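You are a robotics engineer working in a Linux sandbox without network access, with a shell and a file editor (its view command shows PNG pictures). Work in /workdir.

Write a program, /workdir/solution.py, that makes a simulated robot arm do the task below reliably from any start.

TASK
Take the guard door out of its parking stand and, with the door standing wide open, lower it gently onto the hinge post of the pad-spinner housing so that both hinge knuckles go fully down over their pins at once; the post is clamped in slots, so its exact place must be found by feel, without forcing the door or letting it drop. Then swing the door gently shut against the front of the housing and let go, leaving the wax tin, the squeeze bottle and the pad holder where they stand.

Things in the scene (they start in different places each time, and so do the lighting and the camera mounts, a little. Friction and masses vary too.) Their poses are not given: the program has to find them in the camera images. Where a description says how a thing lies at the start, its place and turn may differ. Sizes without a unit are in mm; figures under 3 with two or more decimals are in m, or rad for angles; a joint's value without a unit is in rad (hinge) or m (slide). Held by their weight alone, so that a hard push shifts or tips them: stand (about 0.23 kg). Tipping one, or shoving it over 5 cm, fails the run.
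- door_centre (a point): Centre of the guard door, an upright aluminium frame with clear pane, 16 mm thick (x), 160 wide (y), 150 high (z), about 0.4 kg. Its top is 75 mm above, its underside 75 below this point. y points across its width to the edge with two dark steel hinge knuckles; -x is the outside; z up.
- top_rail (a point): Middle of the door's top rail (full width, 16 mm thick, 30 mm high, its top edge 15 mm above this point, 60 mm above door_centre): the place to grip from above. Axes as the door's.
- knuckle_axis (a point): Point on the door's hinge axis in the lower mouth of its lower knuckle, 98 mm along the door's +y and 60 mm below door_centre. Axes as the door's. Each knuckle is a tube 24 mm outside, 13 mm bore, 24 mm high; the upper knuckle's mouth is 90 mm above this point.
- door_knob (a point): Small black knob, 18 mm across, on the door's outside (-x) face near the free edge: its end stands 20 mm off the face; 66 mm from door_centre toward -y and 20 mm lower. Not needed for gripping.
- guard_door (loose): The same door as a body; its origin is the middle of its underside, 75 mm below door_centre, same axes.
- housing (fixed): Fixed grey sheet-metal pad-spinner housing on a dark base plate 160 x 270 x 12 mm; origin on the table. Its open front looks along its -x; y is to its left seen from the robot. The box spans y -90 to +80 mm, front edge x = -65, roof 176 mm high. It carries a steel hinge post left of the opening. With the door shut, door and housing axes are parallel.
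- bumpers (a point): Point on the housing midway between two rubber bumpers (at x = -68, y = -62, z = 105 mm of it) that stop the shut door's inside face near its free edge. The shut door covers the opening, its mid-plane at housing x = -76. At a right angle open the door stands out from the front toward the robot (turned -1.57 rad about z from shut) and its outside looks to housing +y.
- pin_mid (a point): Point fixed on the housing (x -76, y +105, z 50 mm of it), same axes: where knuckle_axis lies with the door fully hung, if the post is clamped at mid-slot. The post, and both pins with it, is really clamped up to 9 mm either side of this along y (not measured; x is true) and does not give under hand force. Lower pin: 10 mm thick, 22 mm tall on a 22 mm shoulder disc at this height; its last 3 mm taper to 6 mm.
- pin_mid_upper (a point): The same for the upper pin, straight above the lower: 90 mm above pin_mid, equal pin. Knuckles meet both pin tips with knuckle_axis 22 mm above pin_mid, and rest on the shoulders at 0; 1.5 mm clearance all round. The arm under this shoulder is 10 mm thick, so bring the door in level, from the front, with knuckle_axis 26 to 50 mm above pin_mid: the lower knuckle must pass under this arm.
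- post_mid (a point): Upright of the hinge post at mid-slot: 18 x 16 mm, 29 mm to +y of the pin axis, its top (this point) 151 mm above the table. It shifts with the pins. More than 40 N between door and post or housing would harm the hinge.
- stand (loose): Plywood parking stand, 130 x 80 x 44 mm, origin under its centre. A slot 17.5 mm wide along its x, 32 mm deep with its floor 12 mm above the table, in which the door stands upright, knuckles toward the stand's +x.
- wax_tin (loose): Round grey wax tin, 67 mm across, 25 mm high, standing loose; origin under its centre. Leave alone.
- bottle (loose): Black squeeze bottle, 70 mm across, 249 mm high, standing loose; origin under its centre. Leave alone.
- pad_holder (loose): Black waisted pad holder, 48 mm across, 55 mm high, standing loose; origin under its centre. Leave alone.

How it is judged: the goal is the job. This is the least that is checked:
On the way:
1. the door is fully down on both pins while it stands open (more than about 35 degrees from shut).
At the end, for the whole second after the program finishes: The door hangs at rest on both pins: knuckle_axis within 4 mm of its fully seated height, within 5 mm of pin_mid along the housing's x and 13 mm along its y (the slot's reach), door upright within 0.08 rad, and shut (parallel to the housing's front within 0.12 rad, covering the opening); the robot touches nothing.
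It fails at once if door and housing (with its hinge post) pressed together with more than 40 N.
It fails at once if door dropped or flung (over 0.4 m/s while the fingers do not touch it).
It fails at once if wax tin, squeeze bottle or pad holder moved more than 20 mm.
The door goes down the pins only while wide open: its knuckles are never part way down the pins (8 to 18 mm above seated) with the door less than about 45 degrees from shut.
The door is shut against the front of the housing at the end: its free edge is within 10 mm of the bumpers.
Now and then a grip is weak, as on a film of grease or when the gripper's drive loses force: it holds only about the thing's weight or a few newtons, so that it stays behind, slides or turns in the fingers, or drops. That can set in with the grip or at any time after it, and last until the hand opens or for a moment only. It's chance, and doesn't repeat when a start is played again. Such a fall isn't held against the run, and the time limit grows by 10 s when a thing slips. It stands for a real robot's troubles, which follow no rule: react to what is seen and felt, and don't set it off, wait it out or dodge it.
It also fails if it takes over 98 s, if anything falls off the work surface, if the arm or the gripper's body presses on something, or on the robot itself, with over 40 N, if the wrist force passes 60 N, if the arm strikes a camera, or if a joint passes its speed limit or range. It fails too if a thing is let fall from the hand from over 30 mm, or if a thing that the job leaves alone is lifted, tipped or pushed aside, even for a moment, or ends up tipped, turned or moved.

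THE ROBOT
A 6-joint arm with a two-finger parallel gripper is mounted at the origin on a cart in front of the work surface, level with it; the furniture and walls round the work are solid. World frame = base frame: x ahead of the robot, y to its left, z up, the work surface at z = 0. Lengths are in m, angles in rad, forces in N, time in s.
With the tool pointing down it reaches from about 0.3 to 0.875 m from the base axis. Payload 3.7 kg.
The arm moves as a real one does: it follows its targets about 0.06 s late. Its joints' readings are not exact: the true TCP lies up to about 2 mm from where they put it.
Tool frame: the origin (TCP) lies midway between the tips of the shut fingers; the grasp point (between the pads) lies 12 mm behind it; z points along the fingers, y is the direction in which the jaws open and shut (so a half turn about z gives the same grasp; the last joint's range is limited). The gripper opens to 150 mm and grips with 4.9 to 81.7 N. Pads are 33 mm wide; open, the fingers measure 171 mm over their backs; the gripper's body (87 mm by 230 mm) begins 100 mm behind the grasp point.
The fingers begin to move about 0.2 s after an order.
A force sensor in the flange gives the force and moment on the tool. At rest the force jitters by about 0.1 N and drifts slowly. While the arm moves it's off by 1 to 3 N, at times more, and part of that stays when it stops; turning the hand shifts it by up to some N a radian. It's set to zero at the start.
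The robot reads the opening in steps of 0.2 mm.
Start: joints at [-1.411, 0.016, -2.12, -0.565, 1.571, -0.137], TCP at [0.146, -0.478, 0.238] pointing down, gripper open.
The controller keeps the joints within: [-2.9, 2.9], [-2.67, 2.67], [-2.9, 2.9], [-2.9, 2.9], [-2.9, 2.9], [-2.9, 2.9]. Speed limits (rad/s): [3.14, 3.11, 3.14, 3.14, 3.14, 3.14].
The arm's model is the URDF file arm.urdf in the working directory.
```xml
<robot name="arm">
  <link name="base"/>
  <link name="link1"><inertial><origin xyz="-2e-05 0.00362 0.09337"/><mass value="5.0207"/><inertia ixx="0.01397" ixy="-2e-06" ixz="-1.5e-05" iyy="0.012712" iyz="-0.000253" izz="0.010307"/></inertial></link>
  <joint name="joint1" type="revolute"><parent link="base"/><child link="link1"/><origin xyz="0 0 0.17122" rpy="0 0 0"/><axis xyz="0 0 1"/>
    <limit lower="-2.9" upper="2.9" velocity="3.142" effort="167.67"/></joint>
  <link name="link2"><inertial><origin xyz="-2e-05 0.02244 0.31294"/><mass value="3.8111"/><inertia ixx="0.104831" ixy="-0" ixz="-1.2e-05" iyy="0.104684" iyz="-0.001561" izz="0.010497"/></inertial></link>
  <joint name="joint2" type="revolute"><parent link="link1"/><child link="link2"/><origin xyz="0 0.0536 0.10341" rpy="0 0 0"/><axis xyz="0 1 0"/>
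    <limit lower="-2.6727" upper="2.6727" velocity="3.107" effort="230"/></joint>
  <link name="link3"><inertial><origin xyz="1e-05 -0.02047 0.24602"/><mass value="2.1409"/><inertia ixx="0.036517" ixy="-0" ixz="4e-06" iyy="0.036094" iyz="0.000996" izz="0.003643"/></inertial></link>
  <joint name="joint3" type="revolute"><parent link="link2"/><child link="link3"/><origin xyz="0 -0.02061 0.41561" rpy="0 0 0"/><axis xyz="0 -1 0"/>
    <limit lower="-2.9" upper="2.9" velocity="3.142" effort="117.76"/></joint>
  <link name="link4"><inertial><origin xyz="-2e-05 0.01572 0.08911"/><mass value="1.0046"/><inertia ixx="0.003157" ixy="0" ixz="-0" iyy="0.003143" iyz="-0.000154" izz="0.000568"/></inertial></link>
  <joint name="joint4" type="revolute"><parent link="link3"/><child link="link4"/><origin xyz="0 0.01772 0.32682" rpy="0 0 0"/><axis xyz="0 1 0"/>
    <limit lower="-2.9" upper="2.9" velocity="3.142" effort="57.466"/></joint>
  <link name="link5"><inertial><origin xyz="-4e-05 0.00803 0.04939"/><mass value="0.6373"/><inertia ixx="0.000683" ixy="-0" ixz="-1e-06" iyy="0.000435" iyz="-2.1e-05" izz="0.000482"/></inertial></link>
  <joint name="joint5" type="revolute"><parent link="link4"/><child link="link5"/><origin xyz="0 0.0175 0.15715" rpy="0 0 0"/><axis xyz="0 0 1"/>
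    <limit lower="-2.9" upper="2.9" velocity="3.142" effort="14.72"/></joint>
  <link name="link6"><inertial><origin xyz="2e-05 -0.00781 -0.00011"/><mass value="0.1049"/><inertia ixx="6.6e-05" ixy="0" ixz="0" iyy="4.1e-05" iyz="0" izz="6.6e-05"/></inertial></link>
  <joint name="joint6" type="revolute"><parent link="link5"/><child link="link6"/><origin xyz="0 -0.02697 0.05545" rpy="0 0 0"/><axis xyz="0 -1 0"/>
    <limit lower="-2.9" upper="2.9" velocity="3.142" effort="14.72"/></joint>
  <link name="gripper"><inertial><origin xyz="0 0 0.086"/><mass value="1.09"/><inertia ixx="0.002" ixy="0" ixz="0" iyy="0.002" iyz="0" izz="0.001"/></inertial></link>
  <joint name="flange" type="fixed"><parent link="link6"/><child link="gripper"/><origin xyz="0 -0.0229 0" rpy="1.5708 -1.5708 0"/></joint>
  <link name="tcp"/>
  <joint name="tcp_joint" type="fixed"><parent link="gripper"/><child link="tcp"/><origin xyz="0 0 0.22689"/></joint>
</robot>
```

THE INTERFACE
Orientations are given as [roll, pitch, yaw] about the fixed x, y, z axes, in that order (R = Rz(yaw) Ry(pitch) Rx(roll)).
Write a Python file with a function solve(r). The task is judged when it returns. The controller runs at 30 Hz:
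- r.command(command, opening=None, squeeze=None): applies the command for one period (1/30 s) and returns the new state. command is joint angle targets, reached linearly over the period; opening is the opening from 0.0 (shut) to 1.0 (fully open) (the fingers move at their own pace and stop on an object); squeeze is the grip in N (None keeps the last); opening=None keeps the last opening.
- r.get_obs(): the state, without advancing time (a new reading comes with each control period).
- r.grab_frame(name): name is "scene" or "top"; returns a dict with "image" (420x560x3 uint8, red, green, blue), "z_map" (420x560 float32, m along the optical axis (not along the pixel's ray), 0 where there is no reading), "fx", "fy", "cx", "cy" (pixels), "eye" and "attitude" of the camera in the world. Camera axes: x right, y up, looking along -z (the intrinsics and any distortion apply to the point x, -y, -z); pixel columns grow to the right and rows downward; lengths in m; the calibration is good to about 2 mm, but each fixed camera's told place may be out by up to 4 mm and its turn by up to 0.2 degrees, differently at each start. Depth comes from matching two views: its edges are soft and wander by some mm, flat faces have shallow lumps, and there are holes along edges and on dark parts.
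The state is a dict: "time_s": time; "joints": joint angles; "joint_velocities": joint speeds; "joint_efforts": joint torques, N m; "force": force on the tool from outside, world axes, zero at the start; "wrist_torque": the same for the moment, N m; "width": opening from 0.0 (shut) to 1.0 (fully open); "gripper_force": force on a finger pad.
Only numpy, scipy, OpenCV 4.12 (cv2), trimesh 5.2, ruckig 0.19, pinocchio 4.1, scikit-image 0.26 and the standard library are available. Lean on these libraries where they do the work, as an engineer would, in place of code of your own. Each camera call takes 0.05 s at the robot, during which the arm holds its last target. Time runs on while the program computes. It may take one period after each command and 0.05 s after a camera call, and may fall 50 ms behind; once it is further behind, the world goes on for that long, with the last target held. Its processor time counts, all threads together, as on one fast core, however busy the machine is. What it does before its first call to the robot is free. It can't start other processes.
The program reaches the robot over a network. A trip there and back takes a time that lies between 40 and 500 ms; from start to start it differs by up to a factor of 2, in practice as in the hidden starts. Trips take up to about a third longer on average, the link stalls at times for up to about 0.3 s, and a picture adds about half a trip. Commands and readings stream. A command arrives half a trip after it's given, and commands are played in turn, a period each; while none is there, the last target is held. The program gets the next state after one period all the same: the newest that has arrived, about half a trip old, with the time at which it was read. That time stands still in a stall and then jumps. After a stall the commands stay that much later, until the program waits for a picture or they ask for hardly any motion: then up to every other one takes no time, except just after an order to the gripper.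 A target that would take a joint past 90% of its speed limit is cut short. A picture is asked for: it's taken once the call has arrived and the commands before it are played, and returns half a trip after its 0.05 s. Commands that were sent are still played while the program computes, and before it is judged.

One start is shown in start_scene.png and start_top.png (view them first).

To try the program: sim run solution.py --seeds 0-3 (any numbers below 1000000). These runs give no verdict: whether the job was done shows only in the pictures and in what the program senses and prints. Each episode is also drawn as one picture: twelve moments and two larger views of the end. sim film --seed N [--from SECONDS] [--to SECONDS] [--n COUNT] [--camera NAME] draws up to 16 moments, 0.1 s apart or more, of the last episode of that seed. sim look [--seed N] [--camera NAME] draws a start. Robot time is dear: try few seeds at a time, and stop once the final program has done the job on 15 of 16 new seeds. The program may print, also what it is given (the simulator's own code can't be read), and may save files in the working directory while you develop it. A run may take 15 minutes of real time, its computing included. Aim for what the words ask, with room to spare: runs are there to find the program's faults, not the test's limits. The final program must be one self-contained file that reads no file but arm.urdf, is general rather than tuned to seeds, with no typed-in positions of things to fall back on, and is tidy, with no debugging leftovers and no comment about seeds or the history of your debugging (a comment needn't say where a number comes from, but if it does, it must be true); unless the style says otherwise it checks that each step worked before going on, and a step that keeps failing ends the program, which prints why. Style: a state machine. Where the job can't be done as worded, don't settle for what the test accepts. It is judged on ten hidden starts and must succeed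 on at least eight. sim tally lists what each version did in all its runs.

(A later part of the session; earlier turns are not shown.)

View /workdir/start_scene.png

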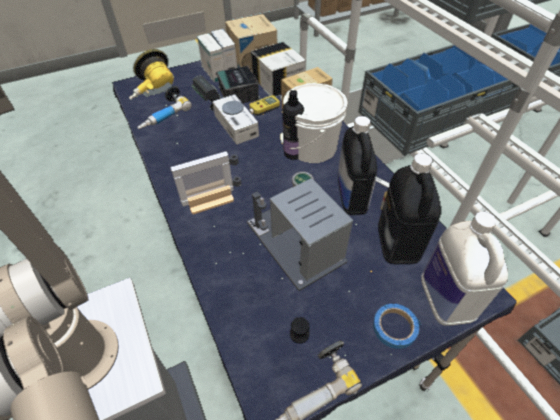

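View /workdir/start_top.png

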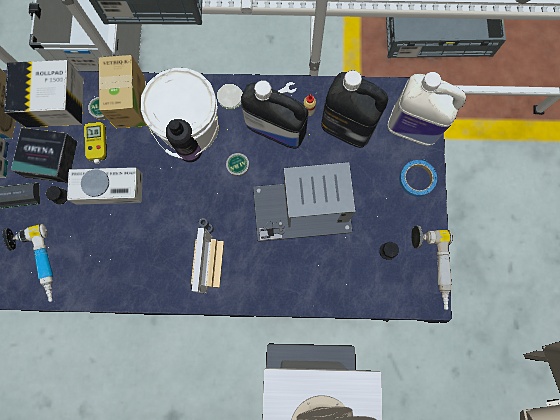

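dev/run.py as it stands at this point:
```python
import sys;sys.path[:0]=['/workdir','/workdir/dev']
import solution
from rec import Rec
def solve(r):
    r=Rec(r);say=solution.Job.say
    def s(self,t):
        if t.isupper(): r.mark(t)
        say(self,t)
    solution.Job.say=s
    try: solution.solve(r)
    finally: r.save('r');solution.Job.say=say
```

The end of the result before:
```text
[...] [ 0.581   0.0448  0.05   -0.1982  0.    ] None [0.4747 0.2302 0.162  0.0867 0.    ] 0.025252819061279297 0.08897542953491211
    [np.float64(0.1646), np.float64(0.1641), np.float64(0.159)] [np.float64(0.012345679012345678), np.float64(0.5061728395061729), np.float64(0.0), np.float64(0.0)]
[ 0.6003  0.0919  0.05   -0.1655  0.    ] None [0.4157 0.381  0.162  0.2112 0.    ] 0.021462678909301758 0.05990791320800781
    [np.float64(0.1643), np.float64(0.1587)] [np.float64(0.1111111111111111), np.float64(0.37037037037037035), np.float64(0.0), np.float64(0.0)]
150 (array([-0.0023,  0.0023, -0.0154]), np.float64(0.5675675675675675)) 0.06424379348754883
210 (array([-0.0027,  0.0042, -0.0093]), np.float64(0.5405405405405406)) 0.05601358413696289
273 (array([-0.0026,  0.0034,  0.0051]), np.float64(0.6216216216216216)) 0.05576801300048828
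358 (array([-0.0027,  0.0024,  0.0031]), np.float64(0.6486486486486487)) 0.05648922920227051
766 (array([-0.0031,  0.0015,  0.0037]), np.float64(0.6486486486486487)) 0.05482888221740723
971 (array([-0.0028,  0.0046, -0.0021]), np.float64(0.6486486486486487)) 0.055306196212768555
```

```bash
cd /workdir; sim run dev/run.py --seeds 0-1
```

```text
seed 0: ran (52.35 s, 0.08 s of it while the program computed)
  peaks (forces smoothed over 0.04 s; joint_speed as a share of its limit): {'wrist_N': 8.25, 'joint_speed': 0.35}
  printed:
      0.0 s  SURVEY
      0.6 s  door [0.4747 0.2302 0.162  0.0867 0.    ] hinge [ 0.581   0.0448  0.05   -0.1982  0.    ]
      3.6 s  GRIP
      7.2 s  in hand [ -2.6   4.3 -11. ] share 0.55
      7.2 s  LIFT
      9.2 s  in hand [-0.1 -1.2  7.8] share 0.62
      9.2 s  CARRY
     11.3 s  in hand [-0. -2.  2.] share 0.68
     11.3 s  FIND_POST
     15.1 s  post felt 0.9 mm beyond the estimate
     21.4 s  post felt 0.5 mm beyond the estimate
     23.1 s  in hand [-0.3 -2.6  2.3] share 0.64
     23.1 s  LOWER
     33.1 s  contact [0.1 0.  0.1] [-0.34595502  0.02325363  1.52288505]
     33.5 s  in hand [-0.4 -2.3 -1.5] share 0.65
     33.5 s  RELEASE
     34.4 s  in hand [ -3.1  -5.8 -23.5] share 0.65
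     35.4 s  SWING
     45.7 s  bumpers felt -2.3
     46.7 s  SURVEY
     51.0 s  the door hangs 1.3 degrees open
    The door hangs on both pins and is shut.
    saved /workdir/data/r_33853.pkl
seed 1: ran (50.12 s, 0.11 s of it while the program computed)
  peaks (forces smoothed over 0.04 s; joint_speed as a share of its limit): {'wrist_N': 9.07, 'joint_speed': 0.36}
  printed:
      0.0 s  SURVEY
      0.4 s  door [0.489  0.3952 0.162  0.179  0.    ] hinge [ 0.5625 -0.002   0.05    0.1776  0.    ]
      3.6 s  GRIP
      6.7 s  in hand [ 1.8 -1.7  5.7] share 0.68
      6.7 s  LIFT
      8.6 s  in hand [ 0.1  0.3 -2. ] share 0.84
      8.6 s  CARRY
     13.7 s  in hand [-0.  -1.5 -7.9] share 0.45
     13.7 s  FIND_POST
     16.8 s  post felt 0.9 mm beyond the estimate
     22.1 s  post felt -0.2 mm beyond the estimate
     24.2 s  in hand [  0.1  -1.2 -10.6] share 0.46
     24.2 s  LOWER
     31.3 s  contact [ 0.3 -0.1  0.4] [-1.23296104 -0.41697989  3.3572603 ]
     31.6 s  in hand [  0.6  -1.3 -12.1] share 0.45
     31.6 s  RELEASE
     32.3 s  in hand [ -2.9  -4.6 -44.5] share 0.50
     33.3 s  SWING
     43.3 s  bumpers felt -1.1
     44.3 s  SURVEY
     48.7 s  the door hangs 1.1 degrees open
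    The door hangs on both pins and is shut.
    saved /workdir/data/r_34078.pkl
seed 0 drawn, picture: /workdir/pics/film_7_0.png
seed 1 drawn, picture: /workdir/pics/film_7_1.png
2 run
```

View /workdir/pics/film_7_1.png

```bash
cd /workdir; python dev/plot.py data/r_34078.pkl 330
```

View /workdir/pics/plot.png

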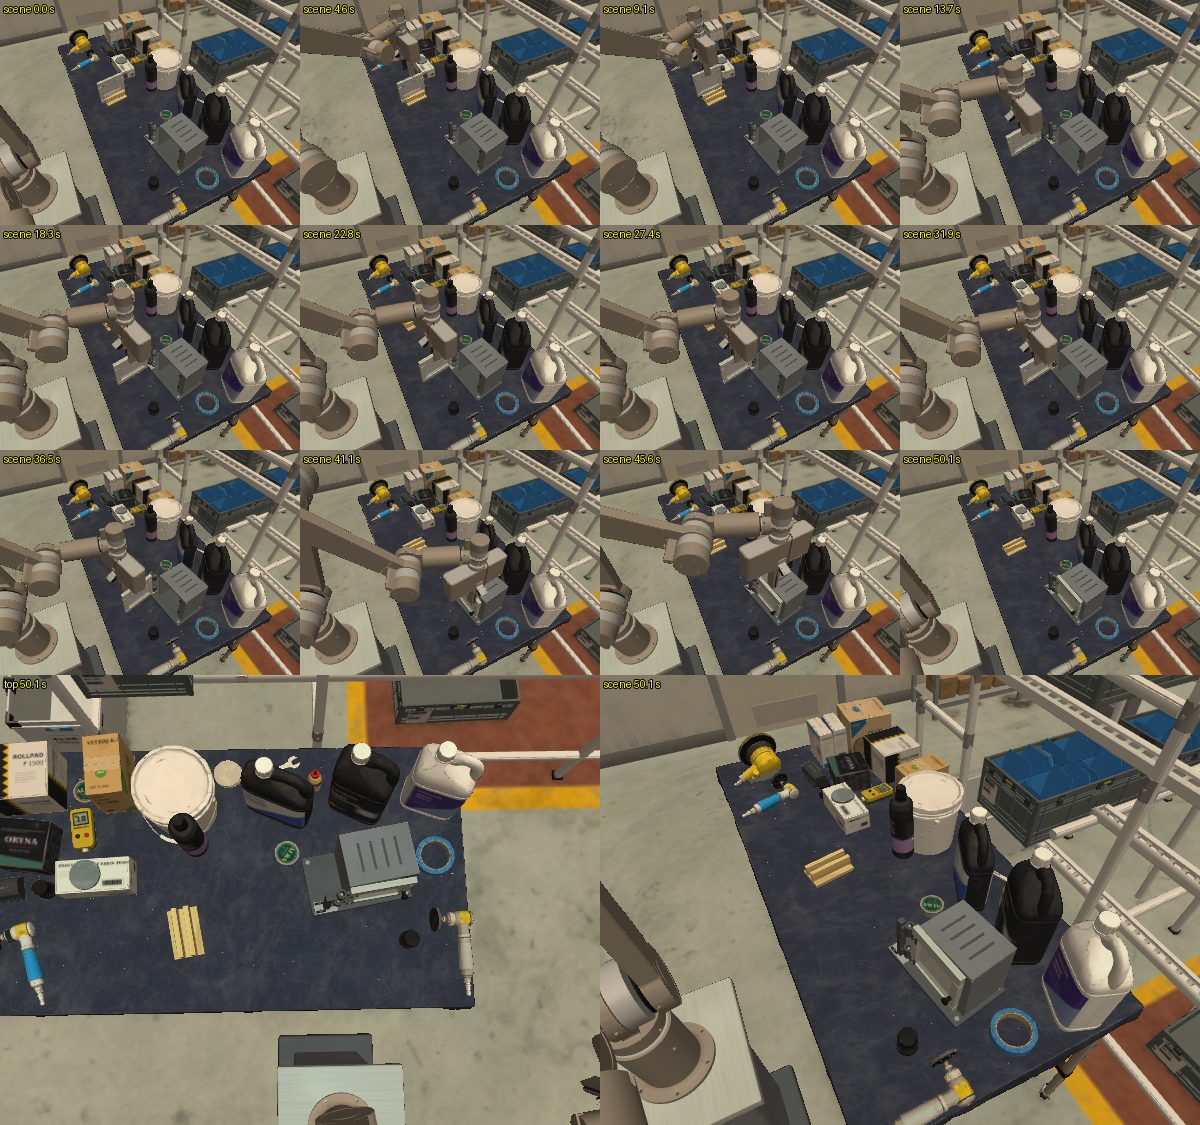

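```text
[(0, 'SURVEY'), (95, 'GRIP'), (179, 'LIFT'), (227, 'CARRY'), (371, 'FIND_POST'), (680, 'LOWER'), (892, 'RELEASE'), (937, 'SWING'), (1266, 'SURVEY')] 1380
```

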